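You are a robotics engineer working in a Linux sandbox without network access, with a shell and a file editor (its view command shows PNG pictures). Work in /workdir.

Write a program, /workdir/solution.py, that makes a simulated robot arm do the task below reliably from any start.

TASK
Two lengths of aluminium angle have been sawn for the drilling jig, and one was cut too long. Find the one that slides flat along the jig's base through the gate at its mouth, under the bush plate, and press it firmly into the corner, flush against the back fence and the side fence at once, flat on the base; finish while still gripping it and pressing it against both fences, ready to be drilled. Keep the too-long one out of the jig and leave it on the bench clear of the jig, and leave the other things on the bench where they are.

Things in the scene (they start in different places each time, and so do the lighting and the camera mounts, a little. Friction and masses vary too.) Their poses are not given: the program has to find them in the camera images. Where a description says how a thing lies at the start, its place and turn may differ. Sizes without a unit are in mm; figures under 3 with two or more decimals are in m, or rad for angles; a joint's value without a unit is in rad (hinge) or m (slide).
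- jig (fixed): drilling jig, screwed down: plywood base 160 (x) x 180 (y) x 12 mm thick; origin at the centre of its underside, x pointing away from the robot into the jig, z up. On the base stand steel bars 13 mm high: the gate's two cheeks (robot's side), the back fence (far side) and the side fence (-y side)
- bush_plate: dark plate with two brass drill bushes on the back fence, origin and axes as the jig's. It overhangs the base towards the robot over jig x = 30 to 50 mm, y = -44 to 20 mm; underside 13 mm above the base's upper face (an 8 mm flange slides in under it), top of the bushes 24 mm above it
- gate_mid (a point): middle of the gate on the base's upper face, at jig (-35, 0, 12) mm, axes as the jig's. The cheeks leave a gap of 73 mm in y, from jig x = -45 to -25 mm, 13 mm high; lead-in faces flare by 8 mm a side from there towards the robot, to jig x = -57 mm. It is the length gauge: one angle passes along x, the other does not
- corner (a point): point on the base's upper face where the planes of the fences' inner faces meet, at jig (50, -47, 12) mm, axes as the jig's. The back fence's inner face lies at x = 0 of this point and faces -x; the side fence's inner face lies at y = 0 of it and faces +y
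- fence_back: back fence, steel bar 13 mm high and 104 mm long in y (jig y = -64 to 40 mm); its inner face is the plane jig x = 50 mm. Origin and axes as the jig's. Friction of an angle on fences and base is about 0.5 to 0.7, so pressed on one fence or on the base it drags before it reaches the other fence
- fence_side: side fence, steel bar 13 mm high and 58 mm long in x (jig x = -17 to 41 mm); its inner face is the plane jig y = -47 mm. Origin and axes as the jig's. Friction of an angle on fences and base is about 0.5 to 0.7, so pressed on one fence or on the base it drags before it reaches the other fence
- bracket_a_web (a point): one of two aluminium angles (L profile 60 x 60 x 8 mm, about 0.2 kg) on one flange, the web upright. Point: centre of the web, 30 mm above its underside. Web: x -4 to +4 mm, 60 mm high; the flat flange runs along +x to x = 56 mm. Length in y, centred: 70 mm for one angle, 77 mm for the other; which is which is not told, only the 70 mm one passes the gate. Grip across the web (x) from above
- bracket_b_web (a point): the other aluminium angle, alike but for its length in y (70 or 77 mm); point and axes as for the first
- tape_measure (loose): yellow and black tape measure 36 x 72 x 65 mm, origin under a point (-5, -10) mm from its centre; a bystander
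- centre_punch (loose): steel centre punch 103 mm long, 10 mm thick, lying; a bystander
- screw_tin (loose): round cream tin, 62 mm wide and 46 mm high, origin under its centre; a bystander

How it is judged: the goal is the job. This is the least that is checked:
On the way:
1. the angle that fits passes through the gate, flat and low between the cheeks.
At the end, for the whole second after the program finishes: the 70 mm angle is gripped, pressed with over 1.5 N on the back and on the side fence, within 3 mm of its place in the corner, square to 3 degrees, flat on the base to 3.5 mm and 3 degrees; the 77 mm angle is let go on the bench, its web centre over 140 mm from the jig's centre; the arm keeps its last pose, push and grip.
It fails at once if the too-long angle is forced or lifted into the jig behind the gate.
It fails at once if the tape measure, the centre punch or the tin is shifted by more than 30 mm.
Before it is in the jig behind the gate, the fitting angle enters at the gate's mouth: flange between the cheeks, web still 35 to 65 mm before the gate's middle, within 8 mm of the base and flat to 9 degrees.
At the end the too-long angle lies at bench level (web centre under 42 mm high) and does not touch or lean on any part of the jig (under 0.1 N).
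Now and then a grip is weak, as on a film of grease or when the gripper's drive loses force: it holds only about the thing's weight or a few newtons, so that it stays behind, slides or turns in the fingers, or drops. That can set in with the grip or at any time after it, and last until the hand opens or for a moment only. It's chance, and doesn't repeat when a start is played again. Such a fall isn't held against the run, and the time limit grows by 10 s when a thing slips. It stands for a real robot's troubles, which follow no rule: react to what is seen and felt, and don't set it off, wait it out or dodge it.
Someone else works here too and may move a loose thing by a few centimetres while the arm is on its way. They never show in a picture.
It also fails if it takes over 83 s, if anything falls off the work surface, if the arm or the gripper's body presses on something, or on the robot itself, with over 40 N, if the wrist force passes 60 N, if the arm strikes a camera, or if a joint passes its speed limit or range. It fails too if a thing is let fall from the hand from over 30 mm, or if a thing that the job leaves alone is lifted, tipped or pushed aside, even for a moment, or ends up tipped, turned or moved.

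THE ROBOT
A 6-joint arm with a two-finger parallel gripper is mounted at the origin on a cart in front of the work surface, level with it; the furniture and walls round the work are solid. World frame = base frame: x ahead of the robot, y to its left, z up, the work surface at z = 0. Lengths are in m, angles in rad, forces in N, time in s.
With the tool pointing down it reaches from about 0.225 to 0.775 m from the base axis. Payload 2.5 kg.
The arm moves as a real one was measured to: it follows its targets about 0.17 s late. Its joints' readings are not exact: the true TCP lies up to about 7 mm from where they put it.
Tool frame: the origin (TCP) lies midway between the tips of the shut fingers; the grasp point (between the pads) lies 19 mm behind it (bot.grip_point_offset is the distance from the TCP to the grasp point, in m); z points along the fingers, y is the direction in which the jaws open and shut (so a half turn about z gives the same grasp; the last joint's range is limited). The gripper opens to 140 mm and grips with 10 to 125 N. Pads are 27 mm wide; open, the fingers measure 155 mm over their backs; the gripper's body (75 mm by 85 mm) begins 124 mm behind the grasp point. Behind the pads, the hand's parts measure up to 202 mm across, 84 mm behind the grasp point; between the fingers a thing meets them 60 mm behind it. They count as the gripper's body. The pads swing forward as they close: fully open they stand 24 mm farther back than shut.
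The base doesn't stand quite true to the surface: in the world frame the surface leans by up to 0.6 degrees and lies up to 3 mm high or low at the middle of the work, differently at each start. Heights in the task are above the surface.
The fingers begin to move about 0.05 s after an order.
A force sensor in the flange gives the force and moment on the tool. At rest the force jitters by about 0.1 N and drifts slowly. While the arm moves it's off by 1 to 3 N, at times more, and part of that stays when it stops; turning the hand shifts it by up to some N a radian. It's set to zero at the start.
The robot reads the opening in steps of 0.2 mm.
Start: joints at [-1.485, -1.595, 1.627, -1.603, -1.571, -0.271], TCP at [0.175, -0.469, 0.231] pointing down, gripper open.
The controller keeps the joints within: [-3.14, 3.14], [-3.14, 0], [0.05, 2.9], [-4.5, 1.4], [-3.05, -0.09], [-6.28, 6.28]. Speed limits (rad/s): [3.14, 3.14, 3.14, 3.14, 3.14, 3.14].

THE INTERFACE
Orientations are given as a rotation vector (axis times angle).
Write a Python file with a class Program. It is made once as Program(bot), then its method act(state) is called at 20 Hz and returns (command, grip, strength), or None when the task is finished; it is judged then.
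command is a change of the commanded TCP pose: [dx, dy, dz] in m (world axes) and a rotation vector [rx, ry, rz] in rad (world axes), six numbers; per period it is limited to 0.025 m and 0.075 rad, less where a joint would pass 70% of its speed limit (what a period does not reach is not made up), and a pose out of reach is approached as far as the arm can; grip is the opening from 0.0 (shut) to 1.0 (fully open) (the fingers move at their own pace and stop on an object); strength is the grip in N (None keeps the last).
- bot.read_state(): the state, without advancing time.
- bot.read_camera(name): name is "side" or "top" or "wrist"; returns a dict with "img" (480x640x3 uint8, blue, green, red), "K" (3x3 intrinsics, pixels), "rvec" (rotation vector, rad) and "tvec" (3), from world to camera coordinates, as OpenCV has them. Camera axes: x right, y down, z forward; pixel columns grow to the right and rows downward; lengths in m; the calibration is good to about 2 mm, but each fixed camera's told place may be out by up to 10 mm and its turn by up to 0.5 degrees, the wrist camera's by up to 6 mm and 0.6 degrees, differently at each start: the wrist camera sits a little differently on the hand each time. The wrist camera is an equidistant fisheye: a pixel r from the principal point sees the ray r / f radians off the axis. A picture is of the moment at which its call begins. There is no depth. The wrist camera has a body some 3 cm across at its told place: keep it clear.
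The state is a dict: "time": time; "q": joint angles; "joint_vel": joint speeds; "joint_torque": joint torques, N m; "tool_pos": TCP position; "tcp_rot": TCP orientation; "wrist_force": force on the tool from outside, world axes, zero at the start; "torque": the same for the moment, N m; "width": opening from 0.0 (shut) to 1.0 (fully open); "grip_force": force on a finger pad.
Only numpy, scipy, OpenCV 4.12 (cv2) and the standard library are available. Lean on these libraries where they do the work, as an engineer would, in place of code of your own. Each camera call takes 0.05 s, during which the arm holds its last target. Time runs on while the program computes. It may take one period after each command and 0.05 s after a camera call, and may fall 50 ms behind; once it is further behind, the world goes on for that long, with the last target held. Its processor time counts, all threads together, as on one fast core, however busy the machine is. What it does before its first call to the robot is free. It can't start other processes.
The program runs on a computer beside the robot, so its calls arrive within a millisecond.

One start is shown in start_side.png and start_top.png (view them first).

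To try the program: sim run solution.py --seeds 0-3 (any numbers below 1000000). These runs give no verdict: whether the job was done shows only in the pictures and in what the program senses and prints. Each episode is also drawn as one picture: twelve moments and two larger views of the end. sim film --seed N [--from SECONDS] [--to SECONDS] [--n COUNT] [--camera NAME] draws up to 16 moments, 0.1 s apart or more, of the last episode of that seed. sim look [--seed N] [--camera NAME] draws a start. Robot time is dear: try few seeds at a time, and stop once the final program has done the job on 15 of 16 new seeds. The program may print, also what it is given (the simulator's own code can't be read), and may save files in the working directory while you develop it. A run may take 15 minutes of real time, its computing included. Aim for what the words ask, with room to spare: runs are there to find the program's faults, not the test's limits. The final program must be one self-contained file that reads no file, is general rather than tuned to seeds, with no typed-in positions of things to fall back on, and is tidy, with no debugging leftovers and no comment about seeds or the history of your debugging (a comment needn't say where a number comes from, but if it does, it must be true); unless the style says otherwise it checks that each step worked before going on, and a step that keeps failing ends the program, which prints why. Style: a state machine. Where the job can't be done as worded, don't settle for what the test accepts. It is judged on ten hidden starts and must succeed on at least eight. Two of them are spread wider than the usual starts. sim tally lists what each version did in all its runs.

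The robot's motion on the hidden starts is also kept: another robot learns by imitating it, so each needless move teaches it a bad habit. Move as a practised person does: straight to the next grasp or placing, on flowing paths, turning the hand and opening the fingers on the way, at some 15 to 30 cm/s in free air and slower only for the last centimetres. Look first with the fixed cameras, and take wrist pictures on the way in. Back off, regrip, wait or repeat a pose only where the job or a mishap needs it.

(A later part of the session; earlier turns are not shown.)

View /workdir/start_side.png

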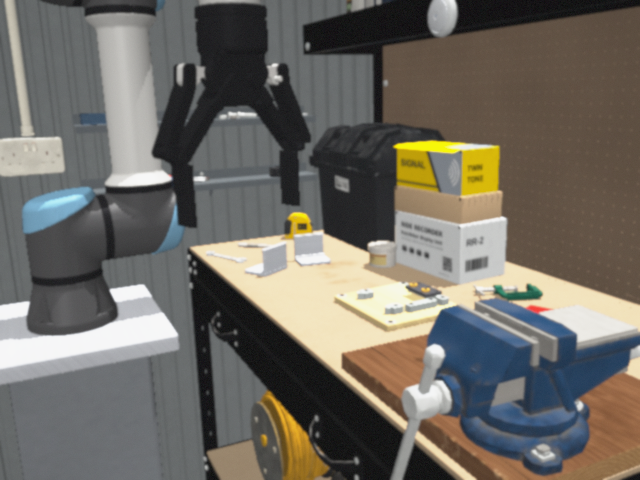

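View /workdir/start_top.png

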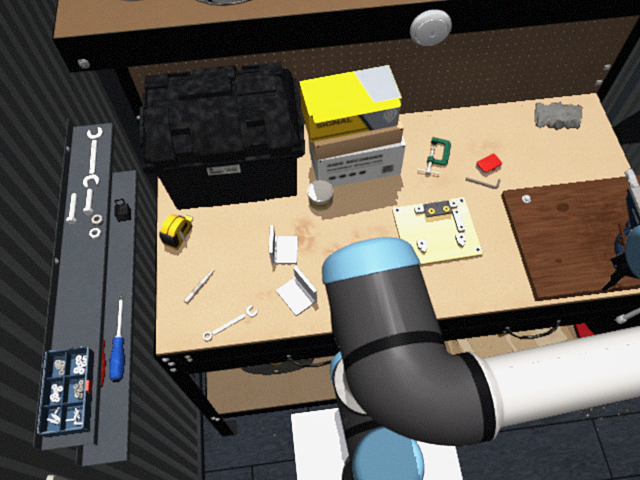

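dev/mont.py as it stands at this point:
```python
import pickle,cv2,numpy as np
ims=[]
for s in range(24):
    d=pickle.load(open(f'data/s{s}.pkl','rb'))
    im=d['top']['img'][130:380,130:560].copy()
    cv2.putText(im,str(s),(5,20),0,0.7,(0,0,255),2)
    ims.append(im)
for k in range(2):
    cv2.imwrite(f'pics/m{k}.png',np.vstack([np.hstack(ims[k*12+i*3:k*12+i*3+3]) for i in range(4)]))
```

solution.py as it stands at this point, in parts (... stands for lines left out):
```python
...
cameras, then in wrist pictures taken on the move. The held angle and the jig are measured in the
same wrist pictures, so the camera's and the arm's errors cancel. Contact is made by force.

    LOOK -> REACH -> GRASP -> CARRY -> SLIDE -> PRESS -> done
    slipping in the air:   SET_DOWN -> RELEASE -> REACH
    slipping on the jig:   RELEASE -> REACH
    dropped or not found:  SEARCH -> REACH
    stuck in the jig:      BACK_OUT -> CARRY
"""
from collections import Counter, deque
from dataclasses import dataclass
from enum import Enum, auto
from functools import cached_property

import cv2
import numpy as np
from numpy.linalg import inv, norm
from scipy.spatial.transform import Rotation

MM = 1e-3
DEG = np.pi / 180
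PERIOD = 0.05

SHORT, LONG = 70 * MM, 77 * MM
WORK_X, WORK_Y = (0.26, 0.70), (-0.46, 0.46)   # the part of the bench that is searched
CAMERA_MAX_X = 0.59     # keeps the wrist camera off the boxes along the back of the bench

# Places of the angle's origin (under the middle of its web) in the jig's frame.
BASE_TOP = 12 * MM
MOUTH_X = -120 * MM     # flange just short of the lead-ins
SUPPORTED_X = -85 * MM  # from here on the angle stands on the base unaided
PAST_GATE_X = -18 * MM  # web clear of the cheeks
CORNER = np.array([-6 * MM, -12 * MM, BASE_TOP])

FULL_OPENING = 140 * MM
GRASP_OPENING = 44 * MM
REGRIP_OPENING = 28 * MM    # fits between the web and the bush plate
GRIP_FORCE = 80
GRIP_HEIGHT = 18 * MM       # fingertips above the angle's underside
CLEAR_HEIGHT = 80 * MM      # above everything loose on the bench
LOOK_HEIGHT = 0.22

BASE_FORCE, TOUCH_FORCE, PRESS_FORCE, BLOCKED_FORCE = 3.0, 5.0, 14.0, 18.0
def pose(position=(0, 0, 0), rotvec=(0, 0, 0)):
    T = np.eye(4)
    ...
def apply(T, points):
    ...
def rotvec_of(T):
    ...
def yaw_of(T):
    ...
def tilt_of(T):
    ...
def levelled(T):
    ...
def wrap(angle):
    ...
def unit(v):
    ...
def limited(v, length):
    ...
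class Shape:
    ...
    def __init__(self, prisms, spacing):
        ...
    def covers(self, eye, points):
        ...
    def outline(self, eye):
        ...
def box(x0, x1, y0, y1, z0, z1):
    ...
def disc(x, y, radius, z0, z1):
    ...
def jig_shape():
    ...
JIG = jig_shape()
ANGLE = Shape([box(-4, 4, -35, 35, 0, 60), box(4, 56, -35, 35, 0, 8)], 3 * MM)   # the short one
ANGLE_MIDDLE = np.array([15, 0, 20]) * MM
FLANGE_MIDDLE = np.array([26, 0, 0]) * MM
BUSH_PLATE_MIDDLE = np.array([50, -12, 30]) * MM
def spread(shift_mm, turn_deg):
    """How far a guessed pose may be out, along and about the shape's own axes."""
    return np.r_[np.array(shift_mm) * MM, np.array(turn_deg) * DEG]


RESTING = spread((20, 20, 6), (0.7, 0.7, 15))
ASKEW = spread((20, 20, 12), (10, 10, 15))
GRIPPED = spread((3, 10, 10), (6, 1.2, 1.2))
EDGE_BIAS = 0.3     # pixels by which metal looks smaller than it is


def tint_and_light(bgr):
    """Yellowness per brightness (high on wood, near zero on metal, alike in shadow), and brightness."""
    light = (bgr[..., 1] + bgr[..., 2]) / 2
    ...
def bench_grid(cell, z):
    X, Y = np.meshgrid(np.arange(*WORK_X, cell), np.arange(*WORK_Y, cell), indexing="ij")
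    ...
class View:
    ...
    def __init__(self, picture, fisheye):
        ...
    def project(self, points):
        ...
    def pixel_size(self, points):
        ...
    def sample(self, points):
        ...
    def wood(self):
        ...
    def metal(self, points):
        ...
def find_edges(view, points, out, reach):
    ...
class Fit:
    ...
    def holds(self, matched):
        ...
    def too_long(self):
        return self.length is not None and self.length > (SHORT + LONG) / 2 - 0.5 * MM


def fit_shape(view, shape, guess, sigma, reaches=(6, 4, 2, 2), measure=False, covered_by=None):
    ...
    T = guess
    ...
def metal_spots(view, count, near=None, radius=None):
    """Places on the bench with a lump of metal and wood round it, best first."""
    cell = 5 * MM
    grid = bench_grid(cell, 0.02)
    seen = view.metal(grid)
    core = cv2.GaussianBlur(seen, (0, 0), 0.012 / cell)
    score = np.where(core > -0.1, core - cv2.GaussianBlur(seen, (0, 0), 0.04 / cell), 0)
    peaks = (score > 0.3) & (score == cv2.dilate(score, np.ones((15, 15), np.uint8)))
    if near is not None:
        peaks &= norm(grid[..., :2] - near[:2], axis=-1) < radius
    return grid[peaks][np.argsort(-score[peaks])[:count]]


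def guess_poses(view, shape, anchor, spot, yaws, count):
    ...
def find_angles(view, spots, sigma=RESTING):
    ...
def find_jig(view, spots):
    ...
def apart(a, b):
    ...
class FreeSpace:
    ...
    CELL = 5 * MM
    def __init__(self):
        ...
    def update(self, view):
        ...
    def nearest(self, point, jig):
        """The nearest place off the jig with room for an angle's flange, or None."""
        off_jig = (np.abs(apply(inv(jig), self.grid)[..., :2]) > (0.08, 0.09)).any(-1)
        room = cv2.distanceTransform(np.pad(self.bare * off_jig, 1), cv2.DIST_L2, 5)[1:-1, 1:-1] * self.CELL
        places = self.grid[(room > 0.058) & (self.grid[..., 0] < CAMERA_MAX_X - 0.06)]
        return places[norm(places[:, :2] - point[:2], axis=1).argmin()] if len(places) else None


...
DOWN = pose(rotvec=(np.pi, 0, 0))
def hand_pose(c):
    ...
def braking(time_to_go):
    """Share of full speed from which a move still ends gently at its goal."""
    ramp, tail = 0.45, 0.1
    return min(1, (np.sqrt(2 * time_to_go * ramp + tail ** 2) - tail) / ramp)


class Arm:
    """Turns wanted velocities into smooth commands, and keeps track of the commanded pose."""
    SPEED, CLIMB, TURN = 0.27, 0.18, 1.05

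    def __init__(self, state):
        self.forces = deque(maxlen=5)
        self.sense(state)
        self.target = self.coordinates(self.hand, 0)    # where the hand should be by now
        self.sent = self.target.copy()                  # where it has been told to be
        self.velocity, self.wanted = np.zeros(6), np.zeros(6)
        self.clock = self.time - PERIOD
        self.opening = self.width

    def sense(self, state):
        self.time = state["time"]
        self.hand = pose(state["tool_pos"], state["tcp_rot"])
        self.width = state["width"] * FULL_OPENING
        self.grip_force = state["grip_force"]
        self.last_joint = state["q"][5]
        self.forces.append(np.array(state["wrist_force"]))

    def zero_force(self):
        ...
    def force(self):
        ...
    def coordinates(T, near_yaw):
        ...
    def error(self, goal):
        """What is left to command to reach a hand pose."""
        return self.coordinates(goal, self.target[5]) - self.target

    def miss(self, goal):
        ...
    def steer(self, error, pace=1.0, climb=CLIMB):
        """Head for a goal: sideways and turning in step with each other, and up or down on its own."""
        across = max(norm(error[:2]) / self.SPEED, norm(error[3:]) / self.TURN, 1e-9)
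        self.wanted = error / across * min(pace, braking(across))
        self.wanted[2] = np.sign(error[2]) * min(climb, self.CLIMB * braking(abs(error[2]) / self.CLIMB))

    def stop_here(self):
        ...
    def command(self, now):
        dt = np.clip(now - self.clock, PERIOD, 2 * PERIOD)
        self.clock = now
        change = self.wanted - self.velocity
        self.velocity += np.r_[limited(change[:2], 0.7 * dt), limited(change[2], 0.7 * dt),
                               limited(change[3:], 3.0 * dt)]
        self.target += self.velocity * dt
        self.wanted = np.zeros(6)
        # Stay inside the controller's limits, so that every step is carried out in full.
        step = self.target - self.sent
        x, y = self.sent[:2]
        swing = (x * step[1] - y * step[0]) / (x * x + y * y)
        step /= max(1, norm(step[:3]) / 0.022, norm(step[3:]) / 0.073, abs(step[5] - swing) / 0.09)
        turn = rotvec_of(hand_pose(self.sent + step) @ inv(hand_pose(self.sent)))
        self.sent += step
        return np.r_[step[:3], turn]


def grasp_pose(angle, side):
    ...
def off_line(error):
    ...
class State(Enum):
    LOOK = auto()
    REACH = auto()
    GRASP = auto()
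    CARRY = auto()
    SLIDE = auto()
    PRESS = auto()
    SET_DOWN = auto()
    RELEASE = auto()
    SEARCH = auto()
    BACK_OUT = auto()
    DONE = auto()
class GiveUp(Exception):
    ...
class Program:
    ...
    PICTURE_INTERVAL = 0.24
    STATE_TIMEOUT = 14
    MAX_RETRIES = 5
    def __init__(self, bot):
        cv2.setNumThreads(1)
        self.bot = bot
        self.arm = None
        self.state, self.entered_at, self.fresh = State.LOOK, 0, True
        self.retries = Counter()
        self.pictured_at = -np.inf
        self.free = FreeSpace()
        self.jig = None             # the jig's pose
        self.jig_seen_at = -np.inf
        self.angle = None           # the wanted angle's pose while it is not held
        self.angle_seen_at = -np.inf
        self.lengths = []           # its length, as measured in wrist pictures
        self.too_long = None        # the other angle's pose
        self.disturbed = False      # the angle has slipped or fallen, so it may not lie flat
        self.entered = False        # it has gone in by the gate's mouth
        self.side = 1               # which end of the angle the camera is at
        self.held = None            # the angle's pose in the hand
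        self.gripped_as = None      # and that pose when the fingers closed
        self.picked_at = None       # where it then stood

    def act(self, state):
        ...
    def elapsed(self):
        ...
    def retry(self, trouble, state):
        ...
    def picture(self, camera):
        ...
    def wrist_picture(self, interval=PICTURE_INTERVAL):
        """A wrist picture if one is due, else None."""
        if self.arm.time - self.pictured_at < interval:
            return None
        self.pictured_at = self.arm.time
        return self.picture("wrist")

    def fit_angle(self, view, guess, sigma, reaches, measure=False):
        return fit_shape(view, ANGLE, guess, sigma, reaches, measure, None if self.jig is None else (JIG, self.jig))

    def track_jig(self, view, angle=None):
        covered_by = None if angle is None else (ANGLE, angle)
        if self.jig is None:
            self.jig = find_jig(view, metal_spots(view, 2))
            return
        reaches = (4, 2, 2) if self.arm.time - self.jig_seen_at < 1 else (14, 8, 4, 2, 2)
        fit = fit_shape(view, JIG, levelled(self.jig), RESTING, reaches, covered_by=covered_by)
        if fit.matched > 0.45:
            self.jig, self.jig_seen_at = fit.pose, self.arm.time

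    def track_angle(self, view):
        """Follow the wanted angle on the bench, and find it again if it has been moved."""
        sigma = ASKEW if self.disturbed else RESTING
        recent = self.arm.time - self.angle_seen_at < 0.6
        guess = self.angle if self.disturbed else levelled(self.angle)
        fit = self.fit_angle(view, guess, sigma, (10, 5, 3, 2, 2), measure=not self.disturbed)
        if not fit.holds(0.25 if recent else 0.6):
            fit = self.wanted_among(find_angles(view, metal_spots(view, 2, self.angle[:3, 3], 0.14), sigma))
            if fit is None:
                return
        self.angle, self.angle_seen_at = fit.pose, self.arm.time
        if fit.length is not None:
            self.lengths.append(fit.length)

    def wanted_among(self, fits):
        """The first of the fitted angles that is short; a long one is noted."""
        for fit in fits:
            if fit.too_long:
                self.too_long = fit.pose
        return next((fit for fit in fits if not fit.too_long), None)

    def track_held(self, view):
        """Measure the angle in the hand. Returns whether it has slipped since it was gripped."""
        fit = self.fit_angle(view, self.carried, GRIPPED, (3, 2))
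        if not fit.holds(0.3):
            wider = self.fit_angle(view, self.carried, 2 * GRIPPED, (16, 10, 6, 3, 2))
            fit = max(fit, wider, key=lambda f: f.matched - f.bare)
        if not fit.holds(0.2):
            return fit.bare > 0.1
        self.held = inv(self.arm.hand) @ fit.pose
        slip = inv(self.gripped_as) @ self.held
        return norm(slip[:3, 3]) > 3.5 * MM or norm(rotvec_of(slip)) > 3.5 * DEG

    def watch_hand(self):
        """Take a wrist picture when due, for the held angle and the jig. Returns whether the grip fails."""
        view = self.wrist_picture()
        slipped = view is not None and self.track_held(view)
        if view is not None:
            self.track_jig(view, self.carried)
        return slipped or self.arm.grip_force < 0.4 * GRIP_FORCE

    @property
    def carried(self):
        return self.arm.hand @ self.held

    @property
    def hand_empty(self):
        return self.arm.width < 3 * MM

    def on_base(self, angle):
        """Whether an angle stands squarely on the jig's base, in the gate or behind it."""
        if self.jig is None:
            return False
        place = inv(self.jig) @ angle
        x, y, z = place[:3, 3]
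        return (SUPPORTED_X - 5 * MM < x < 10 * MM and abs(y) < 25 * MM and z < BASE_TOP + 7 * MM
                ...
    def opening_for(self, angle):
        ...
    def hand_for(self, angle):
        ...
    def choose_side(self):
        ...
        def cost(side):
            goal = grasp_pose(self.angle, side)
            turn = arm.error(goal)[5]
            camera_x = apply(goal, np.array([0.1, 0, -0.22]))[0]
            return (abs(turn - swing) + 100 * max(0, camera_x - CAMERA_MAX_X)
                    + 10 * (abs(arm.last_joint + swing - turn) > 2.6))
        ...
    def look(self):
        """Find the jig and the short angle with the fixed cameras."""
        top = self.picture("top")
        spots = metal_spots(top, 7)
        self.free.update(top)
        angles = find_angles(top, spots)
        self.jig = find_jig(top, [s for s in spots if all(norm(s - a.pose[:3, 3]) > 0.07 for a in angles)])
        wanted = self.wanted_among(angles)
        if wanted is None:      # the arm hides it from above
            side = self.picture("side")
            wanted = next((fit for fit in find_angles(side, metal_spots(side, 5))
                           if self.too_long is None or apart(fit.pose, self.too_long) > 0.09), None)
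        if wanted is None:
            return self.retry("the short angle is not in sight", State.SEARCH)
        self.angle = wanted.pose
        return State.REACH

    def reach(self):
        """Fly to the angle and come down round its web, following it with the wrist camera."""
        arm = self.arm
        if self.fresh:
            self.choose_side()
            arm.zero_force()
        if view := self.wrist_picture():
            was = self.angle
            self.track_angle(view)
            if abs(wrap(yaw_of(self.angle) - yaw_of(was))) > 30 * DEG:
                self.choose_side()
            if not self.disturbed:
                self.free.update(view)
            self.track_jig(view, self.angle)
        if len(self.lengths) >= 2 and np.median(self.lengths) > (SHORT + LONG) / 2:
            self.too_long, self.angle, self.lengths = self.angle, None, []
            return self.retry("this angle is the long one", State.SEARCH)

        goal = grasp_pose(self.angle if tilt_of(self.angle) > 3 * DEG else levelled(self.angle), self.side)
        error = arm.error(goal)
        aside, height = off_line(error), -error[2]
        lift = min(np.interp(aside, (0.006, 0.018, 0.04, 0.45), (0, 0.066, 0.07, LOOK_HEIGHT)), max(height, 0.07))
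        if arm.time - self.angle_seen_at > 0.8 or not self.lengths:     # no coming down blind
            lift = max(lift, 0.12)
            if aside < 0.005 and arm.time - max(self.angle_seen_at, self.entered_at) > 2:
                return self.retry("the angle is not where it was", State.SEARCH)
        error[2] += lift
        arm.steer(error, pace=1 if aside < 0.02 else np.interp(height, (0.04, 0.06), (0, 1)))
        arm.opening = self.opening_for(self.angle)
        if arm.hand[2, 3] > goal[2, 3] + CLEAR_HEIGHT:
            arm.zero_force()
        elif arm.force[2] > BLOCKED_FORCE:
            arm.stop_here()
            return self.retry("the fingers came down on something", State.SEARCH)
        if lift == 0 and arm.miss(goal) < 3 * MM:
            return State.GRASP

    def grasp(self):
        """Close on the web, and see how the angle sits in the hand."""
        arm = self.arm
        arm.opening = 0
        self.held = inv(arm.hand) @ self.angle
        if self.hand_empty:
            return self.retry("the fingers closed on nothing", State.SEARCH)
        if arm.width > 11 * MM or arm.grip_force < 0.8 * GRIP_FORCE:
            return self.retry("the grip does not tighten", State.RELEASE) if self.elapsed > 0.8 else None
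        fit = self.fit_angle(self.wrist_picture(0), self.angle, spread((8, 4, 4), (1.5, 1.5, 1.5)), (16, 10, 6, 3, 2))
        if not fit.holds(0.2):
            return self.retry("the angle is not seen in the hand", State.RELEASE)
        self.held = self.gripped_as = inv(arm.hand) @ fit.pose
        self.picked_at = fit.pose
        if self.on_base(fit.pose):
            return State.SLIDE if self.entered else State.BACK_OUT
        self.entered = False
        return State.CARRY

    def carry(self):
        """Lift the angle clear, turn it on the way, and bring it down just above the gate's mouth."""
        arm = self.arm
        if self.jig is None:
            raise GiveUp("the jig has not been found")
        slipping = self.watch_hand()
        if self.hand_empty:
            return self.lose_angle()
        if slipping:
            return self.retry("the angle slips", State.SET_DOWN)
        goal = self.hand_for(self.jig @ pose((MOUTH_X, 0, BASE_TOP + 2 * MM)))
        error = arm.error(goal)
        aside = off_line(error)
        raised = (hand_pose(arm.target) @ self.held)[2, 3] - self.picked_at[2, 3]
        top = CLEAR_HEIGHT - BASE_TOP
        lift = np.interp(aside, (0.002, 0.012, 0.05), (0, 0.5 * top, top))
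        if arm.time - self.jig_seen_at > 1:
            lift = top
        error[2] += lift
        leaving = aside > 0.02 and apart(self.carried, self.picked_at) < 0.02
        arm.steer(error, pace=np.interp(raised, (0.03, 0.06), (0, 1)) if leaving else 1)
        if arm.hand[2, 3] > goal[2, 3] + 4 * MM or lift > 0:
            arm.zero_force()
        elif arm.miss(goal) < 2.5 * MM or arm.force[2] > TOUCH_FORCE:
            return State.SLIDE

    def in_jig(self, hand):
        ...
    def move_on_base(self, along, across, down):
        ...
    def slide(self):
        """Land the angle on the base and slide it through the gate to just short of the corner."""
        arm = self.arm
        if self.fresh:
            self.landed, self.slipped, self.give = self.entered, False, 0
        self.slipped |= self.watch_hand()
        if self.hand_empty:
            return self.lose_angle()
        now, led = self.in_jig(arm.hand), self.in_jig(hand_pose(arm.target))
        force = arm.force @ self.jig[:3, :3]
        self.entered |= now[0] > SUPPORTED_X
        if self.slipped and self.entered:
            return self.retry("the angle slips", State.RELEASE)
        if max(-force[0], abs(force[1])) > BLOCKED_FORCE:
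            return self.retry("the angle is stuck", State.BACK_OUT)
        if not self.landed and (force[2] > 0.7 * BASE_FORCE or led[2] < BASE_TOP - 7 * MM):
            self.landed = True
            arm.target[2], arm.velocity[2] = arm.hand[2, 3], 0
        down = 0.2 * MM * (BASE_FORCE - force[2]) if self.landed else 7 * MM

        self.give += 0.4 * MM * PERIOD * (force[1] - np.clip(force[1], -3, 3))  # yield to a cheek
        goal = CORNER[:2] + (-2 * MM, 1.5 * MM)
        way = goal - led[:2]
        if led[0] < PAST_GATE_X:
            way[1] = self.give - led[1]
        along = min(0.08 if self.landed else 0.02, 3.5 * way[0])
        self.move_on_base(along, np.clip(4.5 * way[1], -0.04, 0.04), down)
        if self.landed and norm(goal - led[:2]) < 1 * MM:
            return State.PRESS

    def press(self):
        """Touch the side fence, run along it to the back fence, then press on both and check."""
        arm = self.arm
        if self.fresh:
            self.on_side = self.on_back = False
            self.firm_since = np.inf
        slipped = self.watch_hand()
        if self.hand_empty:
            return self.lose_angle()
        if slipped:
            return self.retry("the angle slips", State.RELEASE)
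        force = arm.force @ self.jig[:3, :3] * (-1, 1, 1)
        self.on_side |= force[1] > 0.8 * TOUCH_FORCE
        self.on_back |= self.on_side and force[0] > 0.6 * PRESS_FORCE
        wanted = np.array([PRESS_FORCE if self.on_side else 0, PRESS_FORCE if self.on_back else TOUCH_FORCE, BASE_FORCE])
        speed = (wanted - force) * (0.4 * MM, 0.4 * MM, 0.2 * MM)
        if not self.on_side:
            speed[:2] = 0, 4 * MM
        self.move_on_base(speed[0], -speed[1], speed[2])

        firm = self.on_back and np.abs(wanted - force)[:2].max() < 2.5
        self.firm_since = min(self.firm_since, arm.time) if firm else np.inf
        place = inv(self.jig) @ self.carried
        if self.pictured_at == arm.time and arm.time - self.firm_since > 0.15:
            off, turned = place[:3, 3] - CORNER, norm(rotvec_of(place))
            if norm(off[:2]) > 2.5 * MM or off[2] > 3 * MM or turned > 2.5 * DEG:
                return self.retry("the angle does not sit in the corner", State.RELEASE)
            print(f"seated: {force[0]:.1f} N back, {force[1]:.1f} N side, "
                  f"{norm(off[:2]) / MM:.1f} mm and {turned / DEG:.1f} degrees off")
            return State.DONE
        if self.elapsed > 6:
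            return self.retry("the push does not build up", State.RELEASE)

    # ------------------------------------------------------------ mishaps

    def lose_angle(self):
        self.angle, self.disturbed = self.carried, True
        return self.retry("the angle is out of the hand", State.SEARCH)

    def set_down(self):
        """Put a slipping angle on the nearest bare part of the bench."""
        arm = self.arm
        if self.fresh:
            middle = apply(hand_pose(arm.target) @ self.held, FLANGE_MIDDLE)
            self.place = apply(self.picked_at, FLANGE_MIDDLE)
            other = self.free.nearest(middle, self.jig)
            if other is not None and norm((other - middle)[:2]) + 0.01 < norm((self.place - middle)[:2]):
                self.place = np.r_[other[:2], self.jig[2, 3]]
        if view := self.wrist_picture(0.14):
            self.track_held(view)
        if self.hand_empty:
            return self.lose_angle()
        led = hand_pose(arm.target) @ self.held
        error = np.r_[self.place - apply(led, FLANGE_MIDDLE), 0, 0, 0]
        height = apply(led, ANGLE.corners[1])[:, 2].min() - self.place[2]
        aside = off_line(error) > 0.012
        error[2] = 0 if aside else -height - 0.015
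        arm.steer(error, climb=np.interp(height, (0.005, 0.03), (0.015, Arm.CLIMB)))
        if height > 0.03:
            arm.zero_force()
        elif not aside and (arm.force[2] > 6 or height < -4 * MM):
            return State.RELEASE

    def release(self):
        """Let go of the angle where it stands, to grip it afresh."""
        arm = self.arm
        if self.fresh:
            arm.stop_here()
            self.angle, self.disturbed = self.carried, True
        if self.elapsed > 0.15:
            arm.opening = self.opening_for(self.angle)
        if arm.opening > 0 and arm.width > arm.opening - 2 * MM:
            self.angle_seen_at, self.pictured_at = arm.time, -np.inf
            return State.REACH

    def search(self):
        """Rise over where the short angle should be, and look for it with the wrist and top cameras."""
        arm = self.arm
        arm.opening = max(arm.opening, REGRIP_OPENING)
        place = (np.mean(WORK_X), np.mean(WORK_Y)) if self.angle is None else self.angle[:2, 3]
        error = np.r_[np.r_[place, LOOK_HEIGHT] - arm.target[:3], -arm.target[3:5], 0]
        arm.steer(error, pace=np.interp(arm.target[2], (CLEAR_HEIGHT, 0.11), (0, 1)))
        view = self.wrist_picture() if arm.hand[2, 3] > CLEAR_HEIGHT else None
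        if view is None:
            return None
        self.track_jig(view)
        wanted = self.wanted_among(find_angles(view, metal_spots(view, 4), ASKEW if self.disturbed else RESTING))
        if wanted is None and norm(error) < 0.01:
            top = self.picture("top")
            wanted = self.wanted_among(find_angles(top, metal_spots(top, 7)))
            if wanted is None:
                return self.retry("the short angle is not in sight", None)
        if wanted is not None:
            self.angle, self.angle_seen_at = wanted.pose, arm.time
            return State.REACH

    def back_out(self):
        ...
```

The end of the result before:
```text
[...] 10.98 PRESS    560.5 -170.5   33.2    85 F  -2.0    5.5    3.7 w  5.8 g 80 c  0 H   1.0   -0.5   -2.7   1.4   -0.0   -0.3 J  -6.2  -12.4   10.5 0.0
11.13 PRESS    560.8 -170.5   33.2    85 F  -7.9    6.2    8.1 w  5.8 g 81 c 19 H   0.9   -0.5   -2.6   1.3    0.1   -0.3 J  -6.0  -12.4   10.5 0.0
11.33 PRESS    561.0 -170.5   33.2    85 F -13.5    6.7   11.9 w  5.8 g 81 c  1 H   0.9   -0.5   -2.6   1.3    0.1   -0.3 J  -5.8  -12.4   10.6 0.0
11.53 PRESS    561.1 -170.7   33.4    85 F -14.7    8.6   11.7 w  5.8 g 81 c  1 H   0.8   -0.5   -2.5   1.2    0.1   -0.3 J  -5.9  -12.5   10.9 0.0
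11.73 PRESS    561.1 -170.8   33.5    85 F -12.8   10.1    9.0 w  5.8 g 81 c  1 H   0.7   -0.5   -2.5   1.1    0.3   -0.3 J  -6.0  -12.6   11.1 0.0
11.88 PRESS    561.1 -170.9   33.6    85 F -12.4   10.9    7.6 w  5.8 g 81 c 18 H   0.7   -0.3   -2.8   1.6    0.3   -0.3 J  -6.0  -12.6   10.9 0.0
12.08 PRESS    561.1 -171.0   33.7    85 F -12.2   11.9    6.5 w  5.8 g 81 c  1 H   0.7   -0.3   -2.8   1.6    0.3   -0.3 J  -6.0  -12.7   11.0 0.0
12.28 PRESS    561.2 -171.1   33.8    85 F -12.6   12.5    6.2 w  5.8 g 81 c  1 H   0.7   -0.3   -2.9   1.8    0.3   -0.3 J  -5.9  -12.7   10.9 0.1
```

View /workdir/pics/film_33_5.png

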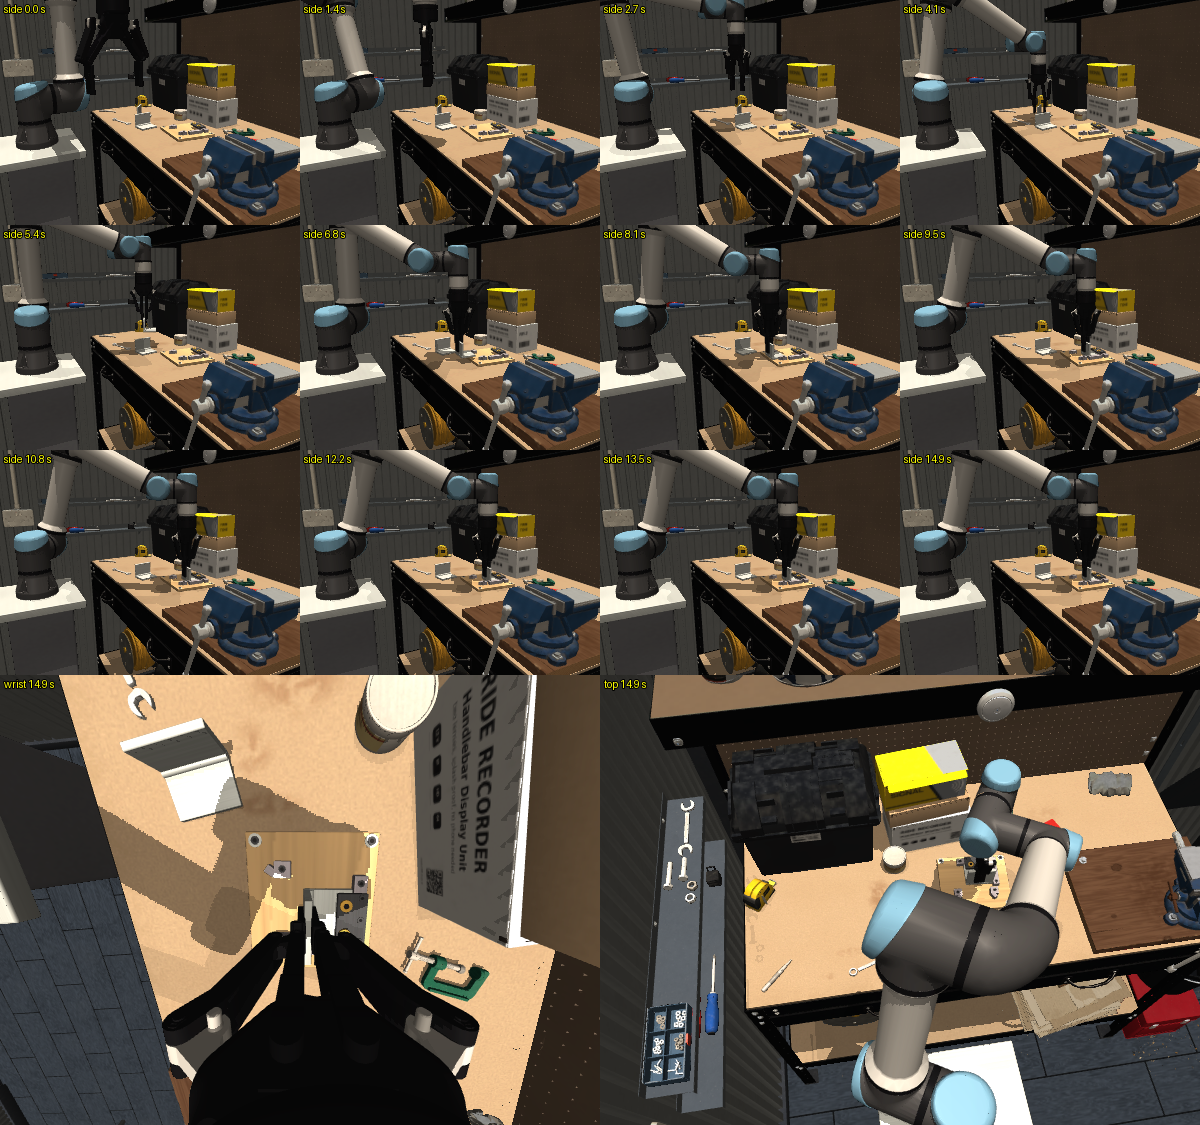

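```bash
cd /workdir; python3 - <<'E'
s=open('solution.py').read()
def R(a,b,n=1):
    global s
    assert s.count(a)==n,(a,s.count(a))
    s=s.replace(a,b)
R("WORK_X, WORK_Y = (0.26, 0.70)","WORK_X, WORK_Y = (0.28, 0.70)")
R("GRASP_OPENING = 44 * MM","GRASP_OPENING = 40 * MM")
R("GRIPPED = spread((3, 10, 10), (6, 1.2, 1.2))","GRIPPED = spread((2, 4, 2), (1, 0.7, 0.7))\nSLIPPED = spread((3, 10, 8), (8, 1.5, 1.5))")
R("self.length > (SHORT + LONG) / 2 - 0.5 * MM","self.length > (SHORT + LONG) / 2")
R("""    stuck in the jig:      BACK_OUT -> CARRY""","""    stuck in the jig:      BACK_OUT -> SLIDE""")
R("""    SPEED, CLIMB, TURN = 0.27, 0.18, 1.05
""","""    SPEED, CLIMB, TURN = 0.27, 0.18, 1.12
    MAX_YAW = 5.2       # keeps the last joint within its range
    MIN_RADIUS = 0.33   # keeps the hand away from the arm's own base
""")
R("""        self.last_joint = state["q"][5]
""","")
R("""        return self.coordinates(goal, self.target[5]) - self.target
""","""        goal = self.coordinates(goal, self.target[5])
        if abs(goal[5]) > self.MAX_YAW:
            goal[5] -= np.copysign(2 * np.pi, goal[5])
        return goal - self.target
""")
R("""        across = max(norm(error[:2])""","""        here, way = self.target[:2], unit(error[:2])
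        if 0 < -here @ way < norm(error[:2]):       # bow the path round the base
            closest = here - (here @ way) * way
            error = error + np.r_[unit(closest) * 2 * max(0, self.MIN_RADIUS - norm(closest)), 0, 0, 0, 0]
        across = max(norm(error[:2])""")
R("abs(step[5] - swing) / 0.09)","abs(step[5] - swing) / 0.085)")
R("""        self.opening = self.width
""","""        self.opening = self.width
        self.zero_force()
""")
a=s.index("    def fit_angle(self"); b=s.index("    def watch_hand(self)")
s=s[:a]+'''    def fit_angle(self, view, guess, sigma, reaches, measure=False):
        return fit_shape(view, ANGLE, guess, sigma, reaches, measure, None if self.jig is None else (JIG, self.jig))

    def track_jig(self, view, angle=None):
        """Refine the jig's pose, or look for it if it is not where it was thought to be."""
        if self.jig is None:
            self.jig = find_jig(view, metal_spots(view, 4))
            return
        recent = self.arm.time - self.jig_seen_at < 1
        fit = fit_shape(view, JIG, levelled(self.jig), RESTING, (4, 2, 2) if recent else (14, 8, 4, 2, 2),
                        covered_by=None if angle is None else (ANGLE, angle))
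        if fit.matched > 0.45:
            self.jig, self.jig_seen_at = fit.pose, self.arm.time
        elif fit.matched < 0.25 and not recent:
            found = find_jig(view, metal_spots(view, 1, apply(self.jig, BUSH_PLATE_MIDDLE), 0.07))
            self.jig = self.jig if found is None else found

    def track_angle(self, view):
        """Follow the wanted angle where it stands, and find it again if it has been moved."""
        reaches = (10, 5, 3, 2, 2)
        fit = self.fit_angle(view, levelled(self.angle), RESTING, reaches, measure=not self.disturbed)
        if self.disturbed:
            askew = self.fit_angle(view, self.angle, ASKEW, reaches)
            fit = askew if askew.matched > 1.15 * fit.matched else fit
        if not fit.holds(0.25 if self.arm.time - self.angle_seen_at < 0.6 else 0.6):
            fit = self.find_short(view, metal_spots(view, 2, self.angle[:3, 3], 0.14))
            if fit is None:
                return
        self.angle, self.angle_seen_at = fit.pose, self.arm.time
        if fit.length is not None and norm(view.eye - self.angle[:3, 3]) < 0.55:
            self.lengths.append(fit.length)

    def find_short(self, view, spots):
        """The short angle, if it is at one of the spots; a long one is noted."""
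        fits = find_angles(view, spots, ASKEW if self.disturbed else RESTING)[:2]
        fits.sort(key=lambda fit: fit.length)
        if len(fits) == 2 and fits[1].length - fits[0].length > (LONG - SHORT) / 2:
            self.too_long = fits[1].pose
            return fits[0]
        for fit in fits:
            if fit.too_long:
                self.too_long = fit.pose
        return next((fit for fit in fits if not fit.too_long), None)

    def track_held(self, view):
        """Measure the angle in the hand. Returns whether it has slipped since it was gripped."""
        hand = self.arm.hand
        fit = self.fit_angle(view, hand @ self.gripped_as, GRIPPED, (3, 2))
        if fit.holds(0.2):
            if fit.matched < 0.8 * self.held_matched:       # perhaps only part of it is still in place
                moved = self.fit_angle(view, fit.pose, SLIPPED, (8, 5, 3, 2))
                fit = moved if moved.matched > 1.25 * fit.matched else fit
        else:
            guesses = [self.carried] + [hand @ self.gripped_as @ pose((0, 0, -z * MM)) for z in (10, 22, 34)]
            fit = max([fit] + [self.fit_angle(view, guess, SLIPPED, (10, 6, 3, 2)) for guess in guesses],
                      key=lambda f: f.matched - f.bare)
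        self.held_matched = fit.matched if fit.holds(0.2) else 0
        if not self.held_matched:
            return fit.bare > 0.1
        self.held = inv(hand) @ fit.pose
        slip = inv(self.gripped_as) @ self.held
        return norm(slip[:3, 3]) > 3.5 * MM or norm(rotvec_of(slip)) > 3 * DEG

'''+s[b:]
R("""        self.picked_at = None       # where it then stood
""","""        self.held_matched = 0       # how well it was seen in the last picture
        self.picked_at = None       # where it stood when it was gripped
""")
R("""            turn = arm.error(goal)[5]
            camera_x = apply(goal, np.array([0.1, 0, -0.22]))[0]
            return (abs(turn - swing) + 100 * max(0, camera_x - CAMERA_MAX_X)
                    + 10 * (abs(arm.last_joint + swing - turn) > 2.6))""","""            camera_x = apply(goal, CAMERA_TIP)[0]
            return abs(arm.error(goal)[5] - swing) + 200 * max(0, camera_x - CAMERA_MAX_X)""")
R("CAMERA_MAX_X = 0.59     # keeps the wrist camera off the boxes along the back of the bench","CAMERA_TIP = np.array([0.10, 0, -0.22])        # the wrist camera's outer side, in the tool frame\nCAMERA_MAX_X = 0.61                            # keeps it off the boxes along the back of the bench")
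R("CAMERA_MAX_X - 0.06","CAMERA_MAX_X - 0.08")
R("""        angles = find_angles(top, spots)
        self.jig = find_jig(top, [s for s in spots if all(norm(s - a.pose[:3, 3]) > 0.07 for a in angles)])
        wanted = self.wanted_among(angles)
""","""        self.jig = find_jig(top, spots[np.argsort(spots[:, 1])])
        if self.jig is not None:
            spots = [spot for spot in spots if norm(spot - self.jig[:3, 3]) > 0.1]
        wanted = self.find_short(top, spots)
""")
R("np.median(self.lengths) > (SHORT + LONG) / 2","np.median(self.lengths[-5:]) > (SHORT + LONG) / 2")
R("""        if self.fresh:
            self.choose_side()
            arm.zero_force()
""","""        if self.fresh:
            self.choose_side()
""")
R("""        self.picked_at = fit.pose
""","""        self.held_matched, self.picked_at = fit.matched, fit.pose
""")
a=s.index("        aside = off_line(error)\n        raised"); b=s.index("        if arm.hand[2, 3] > goal[2, 3] + 4 * MM")
s=s[:a]+'''        top = CLEAR_HEIGHT - BASE_TOP
        self.clear = error[2] + top < 0.02 or (self.clear and not self.fresh)
        lift = top
        if self.clear and arm.time - self.jig_seen_at < 1:
            lift = np.interp(off_line(error), (0.002, 0.012, 0.05), (0, top / 2, top))
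        error[2] += lift
        arm.steer(error, pace=1 if self.clear else np.interp(error[2], (0.02, 0.05), (1, 0)))
'''+s[b:]
R("if not self.landed and (force[2] > 0.7 * BASE_FORCE or led[2] < BASE_TOP - 7 * MM):","if not self.landed and (force[2] > 0.7 * BASE_FORCE or self.slipped or led[2] < BASE_TOP - 7 * MM):")
R("if self.landed and norm(goal - led[:2]) < 1 * MM:","if self.landed and norm(goal - led[:2]) < 1.5 * MM:")
R("goal = CORNER[:2] + (-2 * MM, 1.5 * MM)","goal = CORNER[:2] + (-1.5 * MM, 1 * MM)")
R("(0.4 * MM, 0.4 * MM, 0.2 * MM)","(0.45 * MM, 0.5 * MM, 0.2 * MM)")
R("speed[:2] = 0, 4 * MM","speed[:2] = 1 * MM, 4 * MM")
R("np.abs(wanted - force)[:2].max() < 2.5","np.abs(wanted - force)[:2].max() < 3")
R("""            off, turned = place[:3, 3] - CORNER, norm(rotvec_of(place))
            if norm(off[:2]) > 2.5 * MM or off[2] > 3 * MM or turned > 2.5 * DEG:""","""            off, turned = place[:3, 3] - CORNER, abs(yaw_of(place))
            if norm(off[:2]) > 2.5 * MM or off[2] > 3.5 * MM or turned > 2 * DEG or tilt_of(place) > 3 * DEG:""")
R("""{norm(off[:2]) / MM:.1f} mm and {turned / DEG:.1f} degrees off""","""{norm(off[:2]) / MM:.1f} mm off, turned {turned / DEG:.1f}, tilted {tilt_of(place) / DEG:.1f} degrees""")
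a=s.index("    def set_down(self)"); b=s.index("    def release(self)")
s=s[:a]+'''    def set_down(self):
        """Put a slipping angle on the nearest bare part of the bench."""
        arm = self.arm
        if self.fresh:
            ahead = apply(hand_pose(arm.target + 0.2 * arm.velocity) @ self.held, FLANGE_MIDDLE)
            self.place = apply(self.picked_at, FLANGE_MIDDLE)
            spot = self.free.nearest(ahead, self.jig)
            if spot is not None and norm((spot - ahead)[:2]) + 0.01 < norm((self.place - ahead)[:2]):
                self.place = np.r_[spot[:2], min(self.place, self.jig[:3, 3], key=lambda p: norm(p - spot))[2]]
        if view := self.wrist_picture(0.14):
            self.track_held(view)
        if self.hand_empty:
            return self.lose_angle()
        led = hand_pose(arm.target) @ self.held
        error = np.r_[self.place - apply(led, FLANGE_MIDDLE), 0, 0, 0]
        height = apply(led, np.vstack(ANGLE.corners))[:, 2].min() - self.place[2]
        aside = off_line(error) > 0.02
        error[2] = 0 if aside else -height - 0.01
        gentle = 0.012
        arm.steer(error, climb=np.interp(height, (0.006, 0.04), (gentle, Arm.CLIMB)) if self.held_matched else gentle)
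        if not aside and (arm.force[2] > 7 or height < -2 * MM):
            return State.RELEASE

'''+s[b:]
a=s.index("        wanted = self.wanted_among(find_angles(view"); b=s.index("        if wanted is not None:\n            self.angle, self.angle_seen_at = wanted.pose")
s=s[:a]+'''        wanted = self.find_short(view, metal_spots(view, 4))
        if wanted is None and norm(error) < 0.01:
            top = self.picture("top")
            wanted = self.find_short(top, metal_spots(top, 7))
            if wanted is None:
                self.angle = None
                return self.retry("the short angle is not in sight", None)
'''+s[b:]
R("""            self.entered = False
            return State.CARRY
""","""            self.entered = False
            return State.SLIDE
""")
R("""        self.picked_at = None       # where it stood when it was gripped
""","""        self.picked_at = None       # where it stood when it was gripped
        self.clear = False          # it has been lifted clear of its neighbours
""")
open('solution.py','w').write(s)
E
cat > dev/t4.py <<'E'
import sys,pickle,time;sys.path.insert(0,'.')
import solution as S,numpy as np
class B:
    def __init__(s,d): s.d=d;s.n=[]
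    def read_camera(s,n): s.n.append(n);return s.d[n]
for s in map(int,sys.argv[1:]):
    d=pickle.load(open(f'data/s{s}.pkl','rb'));b=B(d);p=S.Program(b);p.arm=S.Arm(d['state']);t=time.process_time();r=p.look();t=time.process_time()-t
    f=lambda T:'   none          ' if T is None else '%4.0f %4.0f %4.0f'%(T[0,3]*1e3,T[1,3]*1e3,np.degrees(S.yaw_of(T)))
    top=S.View(d['top'],False);L=[round(a.length*1e3,1) for a in S.find_angles(top,S.metal_spots(top,7))]
    dd=lambda T:0 if T is None or p.jig is None else S.norm((T-p.jig)[:2,3])*1e3
    print(s,r.name,len(b.n),'A',f(p.angle),' long',f(p.too_long),' J',f(p.jig),'dist %.0f %.0f'%(dd(p.angle),dd(p.too_long)),L,'%.0f ms'%(t*1e3))
E
OMP_NUM_THREADS=1 OPENBLAS_NUM_THREADS=1 python3 dev/t4.py $(seq 0 23)
```

```text
0 REACH 2 A  469  -30   35  long  492  213   12  J  546 -241  -11 dist 224 457 [np.float64(76.7)] 225 ms
1 REACH 2 A  462  -63   24  long  484  323  -61  J    none           dist 0 0 [np.float64(75.4)] 372 ms
2 REACH 1 A  526   88  151  long  408  343   46  J  556 -243   -9 dist 333 604 [np.float64(77.3), np.float64(70.5)] 120 ms
3 REACH 1 A  506   28   37  long  542  166   46  J  562 -224    2 dist 258 390 [np.float64(76.1), np.float64(70.4)] 144 ms
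4 REACH 1 A  429  156 -127  long  498  280  151  J  540 -198  -10 dist 371 480 [np.float64(69.2), np.float64(75.8)] 152 ms
5 REACH 1 A  490  162  -37  long    none            J  558 -163   -5 dist 333 0 [np.float64(69.7)] 158 ms
6 REACH 1 A  515  195  -29  long    none            J  523 -267   -2 dist 462 0 [np.float64(69.5)] 95 ms
7 REACH 2 A  438  -15 -149  long  418  381  -61  J  546 -214   -6 dist 226 608 [np.float64(76.4)] 247 ms
8 REACH 1 A  485  353 -115  long  541   55 -147  J  533 -178    7 dist 533 233 [np.float64(69.5), np.float64(76.5)] 122 ms
9 REACH 1 A  421  284  -36  long  534  130  -51  J  496 -160    6 dist 451 293 [np.float64(70.1), np.float64(76.3)] 100 ms
10 REACH 1 A  480   97  -70  long  468  225  144  J    none           dist 0 0 [np.float64(76.3), np.float64(69.8)] 299 ms
11 REACH 1 A  537  204 -165  long  440   62  140  J    none           dist 0 0 [np.float64(69.9), np.float64(77.7)] 312 ms
12 REACH 1 A  536  146 -110  long  529  312  136  J  567 -159   -8 dist 307 472 [np.float64(76.2), np.float64(70.2)] 144 ms
13 REACH 1 A  467  133   27  long  574  239   70  J    none           dist 0 0 [np.float64(70.4), np.float64(76.5)] 293 ms
14 REACH 1 A  518  281   74  long  457  147  111  J  571 -166    9 dist 450 333 [np.float64(70.0), np.float64(76.3)] 146 ms
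15 REACH 1 A  446  264 -113  long    none            J  500 -228  -10 dist 494 0 [np.float64(69.9)] 148 ms
16 REACH 1 A  443  133  145  long  427  267   32  J  514 -261   -3 dist 401 536 [np.float64(69.4), np.float64(75.5)] 133 ms
17 REACH 1 A  451  331   29  long  397  178 -142  J    none           dist 0 0 [np.float64(70.4), np.float64(76.5)] 275 ms
18 REACH 1 A  449  335  -28  long    none            J    none           dist 0 0 [np.float64(70.0)] 289 ms
19 REACH 1 A  399  172   96  long  470  131    2  J  567 -133  -10 dist 348 281 [np.float64(77.0), np.float64(69.1)] 140 ms
20 REACH 1 A  461  171   16  long    none            J    none           dist 0 0 [np.float64(71.1)] 276 ms
21 REACH 1 A  483  354   34  long  459   90 -145  J  488 -219  -10 dist 573 310 [np.float64(71.5), np.float64(76.4)] 141 ms
22 REACH 1 A  420  135   32  long  553  203  -29  J  565 -205    3 dist 370 408 [np.float64(70.5), np.float64(76.6)] 133 ms
23 REACH 1 A  537   23 -149  long  423  277  -51  J  547 -235   -9 dist 258 526 [np.float64(76.7), np.float64(71.3)] 149 ms
```

```bash
cd /workdir; OMP_NUM_THREADS=1 python3 - <<'E'
import sys,pickle,time;sys.path.insert(0,'.')
import solution as S,numpy as np
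for s in (1,10,11,13,17,18,20):
    d=pickle.load(open(f'data/s{s}.pkl','rb'));v=S.View(d['top'],False);print(s)
    for p in S.metal_spots(v,14):
        g=S.guess_poses(v,S.JIG,S.BUSH_PLATE_MIDDLE,p,np.arange(-60,61,6)*S.DEG,1)
        print('  ',p.round(3),[round(S.fit_shape(v,S.JIG,x,S.RESTING).matched,2) for x in g])
E
```

```text
1
   [0.485 0.295 0.02 ] [np.float64(0.14)]
   [ 0.695 -0.12   0.02 ] []
   [0.645 0.045 0.02 ] []
   [0.44  0.455 0.02 ] []
   [0.5   0.455 0.02 ] []
   [0.28  0.455 0.02 ] []
   [0.39  0.455 0.02 ] []
   [0.625 0.455 0.02 ] []
   [0.565 0.455 0.02 ] []
   [ 0.595 -0.21   0.02 ] [np.float64(0.84)]
   [ 0.49  -0.015  0.02 ] []
   [0.695 0.455 0.02 ] []
   [ 0.51  -0.255  0.02 ] []
   [ 0.555 -0.255  0.02 ] [np.float64(0.11)]
10
   [0.49 0.08 0.02] [np.float64(0.08)]
   [0.43 0.23 0.02] [np.float64(0.1)]
   [0.66  0.035 0.02 ] []
   [0.5   0.455 0.02 ] []
   [0.425 0.455 0.02 ] []
   [0.695 0.455 0.02 ] []
   [0.64  0.455 0.02 ] []
   [0.585 0.455 0.02 ] []
   [0.28  0.455 0.02 ] []
   [ 0.695 -0.075  0.02 ] [np.float64(0.14)]
   [ 0.575 -0.46   0.02 ] []
   [ 0.61 -0.18  0.02] [np.float64(0.89)]
   [ 0.515 -0.2    0.02 ] []
   [ 0.395 -0.155  0.02 ] []
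11
   [ 0.695 -0.14   0.02 ] []
   [0.54  0.205 0.02 ] [np.float64(0.17)]
   [0.5  0.2  0.02] [np.float64(0.16)]
   [0.645 0.035 0.02 ] []
   [0.46  0.455 0.02 ] []
   [0.65  0.455 0.02 ] []
   [0.42  0.095 0.02 ] [np.float64(0.15)]
   [0.55  0.455 0.02 ] []
   [0.3   0.455 0.02 ] []
   [ 0.505 -0.27   0.02 ] [np.float64(0.77)]
   [ 0.41  -0.285  0.02 ] []
   [ 0.43  -0.175  0.02 ] []
   [ 0.315 -0.185  0.02 ] []
   [0.32 0.01 0.02] []
13
   [0.48 0.15 0.02] [np.float64(0.09)]
   [0.565 0.265 0.02 ] [np.float64(0.13)]
   [0.68  0.035 0.02 ] []
   [0.465 0.455 0.02 ] []
   [0.42  0.455 0.02 ] []
   [0.525 0.455 0.02 ] []
   [0.65  0.455 0.02 ] []
   [ 0.6   -0.235  0.02 ] [np.float64(0.84)]
   [0.28  0.455 0.02 ] []
   [ 0.505 -0.255  0.02 ] []
   [ 0.55 -0.27  0.02] [np.float64(0.13)]
   [ 0.41  -0.145  0.02 ] []
   [ 0.51 -0.16  0.02] []
   [0.395 0.03  0.02 ] []
17
   [0.475 0.345 0.02 ] [np.float64(0.15)]
   [0.36  0.165 0.02 ] [np.float64(0.15)]
   [0.65  0.045 0.02 ] []
   [0.28  0.455 0.02 ] []
   [0.35  0.455 0.02 ] []
   [ 0.695 -0.095  0.02 ] []
   [ 0.565 -0.46   0.02 ] []
   [0.655 0.455 0.02 ] []
   [ 0.545 -0.215  0.02 ] [np.float64(0.73)]
   [0.56  0.455 0.02 ] []
   [0.47  0.455 0.02 ] []
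   [ 0.495 -0.25   0.02 ] []
   [0.695 0.37  0.02 ] []
   [0.37 0.01 0.02] []
18
   [0.465 0.315 0.02 ] [np.float64(0.1)]
   [0.66 0.04 0.02] []
   [0.465 0.455 0.02 ] []
   [0.695 0.455 0.02 ] []
   [0.6   0.455 0.02 ] []
   [0.37  0.455 0.02 ] []
   [0.28  0.455 0.02 ] []
   [ 0.695 -0.05   0.02 ] []
   [ 0.56 -0.25  0.02] [np.float64(0.84)]
   [0.44  0.065 0.02 ] []
   [ 0.465 -0.265  0.02 ] []
   [0.28  0.365 0.02 ] []
   [ 0.445 -0.14   0.02 ] []
   [ 0.335 -0.15   0.02 ] []
20
   [0.48  0.175 0.02 ] [np.float64(0.13)]
   [0.66  0.025 0.02 ] []
   [ 0.53 -0.04  0.02] []
   [0.615 0.455 0.02 ] []
   [0.47  0.455 0.02 ] []
   [ 0.465 -0.29   0.02 ] []
   [ 0.415 -0.28   0.02 ] []
   [ 0.41 -0.19  0.02] []
   [0.28 0.35 0.02] []
   [ 0.28 -0.33  0.02] []
   [ 0.505 -0.205  0.02 ] []
   [0.28  0.255 0.02 ] []
   [ 0.39  -0.025  0.02 ] []
   [ 0.28  -0.205  0.02 ] []
```

```bash
cd /workdir; python3 - <<'E'
s=open('solution.py').read()
a="""    if near is not None:
        peaks &="""
s=s.replace(a,"""    peaks &= np.pad(np.ones(np.subtract(peaks.shape, 6), bool), 3)     # not what reaches in from outside
"""+a)
s=s.replace("spots = metal_spots(top, 7)\n","spots = metal_spots(top, 8)\n")
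open('solution.py','w').write(s)
E
OMP_NUM_THREADS=1 OPENBLAS_NUM_THREADS=1 python3 dev/t4.py $(seq 0 23) | sed 's/np.float64//g'
```

```text
0 REACH 2 A  469  -30   35  long  492  213   12  J  546 -241  -11 dist 224 457 [(76.7)] 228 ms
1 REACH 2 A  462  -63   24  long  484  323  -61  J  539 -202   11 dist 159 528 [(75.4)] 249 ms
2 REACH 1 A  526   88  151  long  408  343   46  J  556 -243   -9 dist 333 604 [(77.3), (70.5)] 144 ms
3 REACH 1 A  506   28   37  long  542  166   46  J  562 -224    2 dist 258 390 [(76.1), (70.4)] 147 ms
4 REACH 1 A  429  156 -127  long  498  280  151  J  540 -198  -10 dist 371 480 [(69.2), (75.8)] 153 ms
5 REACH 1 A  490  162  -37  long    none            J  558 -163   -5 dist 333 0 [(69.7)] 132 ms
6 REACH 1 A  515  195  -29  long    none            J  523 -267   -2 dist 462 0 [(69.5)] 145 ms
7 REACH 2 A  438  -14 -149  long  418  381  -61  J  546 -214   -6 dist 227 608 [(76.4)] 220 ms
8 REACH 1 A  485  353 -115  long  541   55 -147  J  533 -178    7 dist 533 233 [(69.5), (76.5)] 220 ms
9 REACH 1 A  421  284  -36  long  534  130  -51  J  496 -160    6 dist 451 293 [(70.1), (76.3)] 147 ms
10 REACH 1 A  480   97  -70  long  468  225  144  J  557 -159   -8 dist 268 394 [(76.3), (69.8)] 155 ms
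11 REACH 1 A  537  204 -165  long  440   62  140  J  454 -243  -10 dist 455 306 [(69.9), (77.7)] 155 ms
12 REACH 1 A  536  146 -110  long  529  312  136  J  567 -159   -8 dist 307 472 [(76.2), (70.2)] 172 ms
13 REACH 1 A  467  133   27  long  574  239   70  J  544 -211   -6 dist 353 451 [(70.4), (76.5)] 152 ms
14 REACH 1 A  518  281   74  long  457  147  111  J  571 -166    9 dist 450 333 [(70.0), (76.3)] 214 ms
15 REACH 1 A  446  264 -113  long    none            J  500 -228  -10 dist 494 0 [(69.9)] 167 ms
16 REACH 1 A  443  133  145  long  427  267   32  J  514 -261   -3 dist 401 536 [(69.4), (75.5)] 131 ms
17 REACH 1 A  451  331   29  long  397  178 -142  J  489 -197   -3 dist 529 386 [(70.4), (76.5)] 122 ms
18 REACH 1 A  449  335  -28  long    none            J  509 -227  -10 dist 566 0 [(70.0)] 171 ms
19 REACH 1 A  399  172   96  long  470  131    2  J  567 -133  -10 dist 348 281 [(77.0), (69.1)] 149 ms
20 REACH 1 A  461  171   16  long    none            J    none           dist 0 0 [(71.1)] 302 ms
21 REACH 1 A  483  354   34  long  459   90 -145  J  488 -219  -10 dist 573 310 [(71.5), (76.4)] 143 ms
22 REACH 1 A  420  135   32  long  553  203  -29  J  565 -205    3 dist 370 408 [(70.5), (76.6)] 144 ms
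23 REACH 1 A  537   23 -149  long  423  277  -51  J  547 -235   -9 dist 258 526 [(76.7), (71.3)] 153 ms
```

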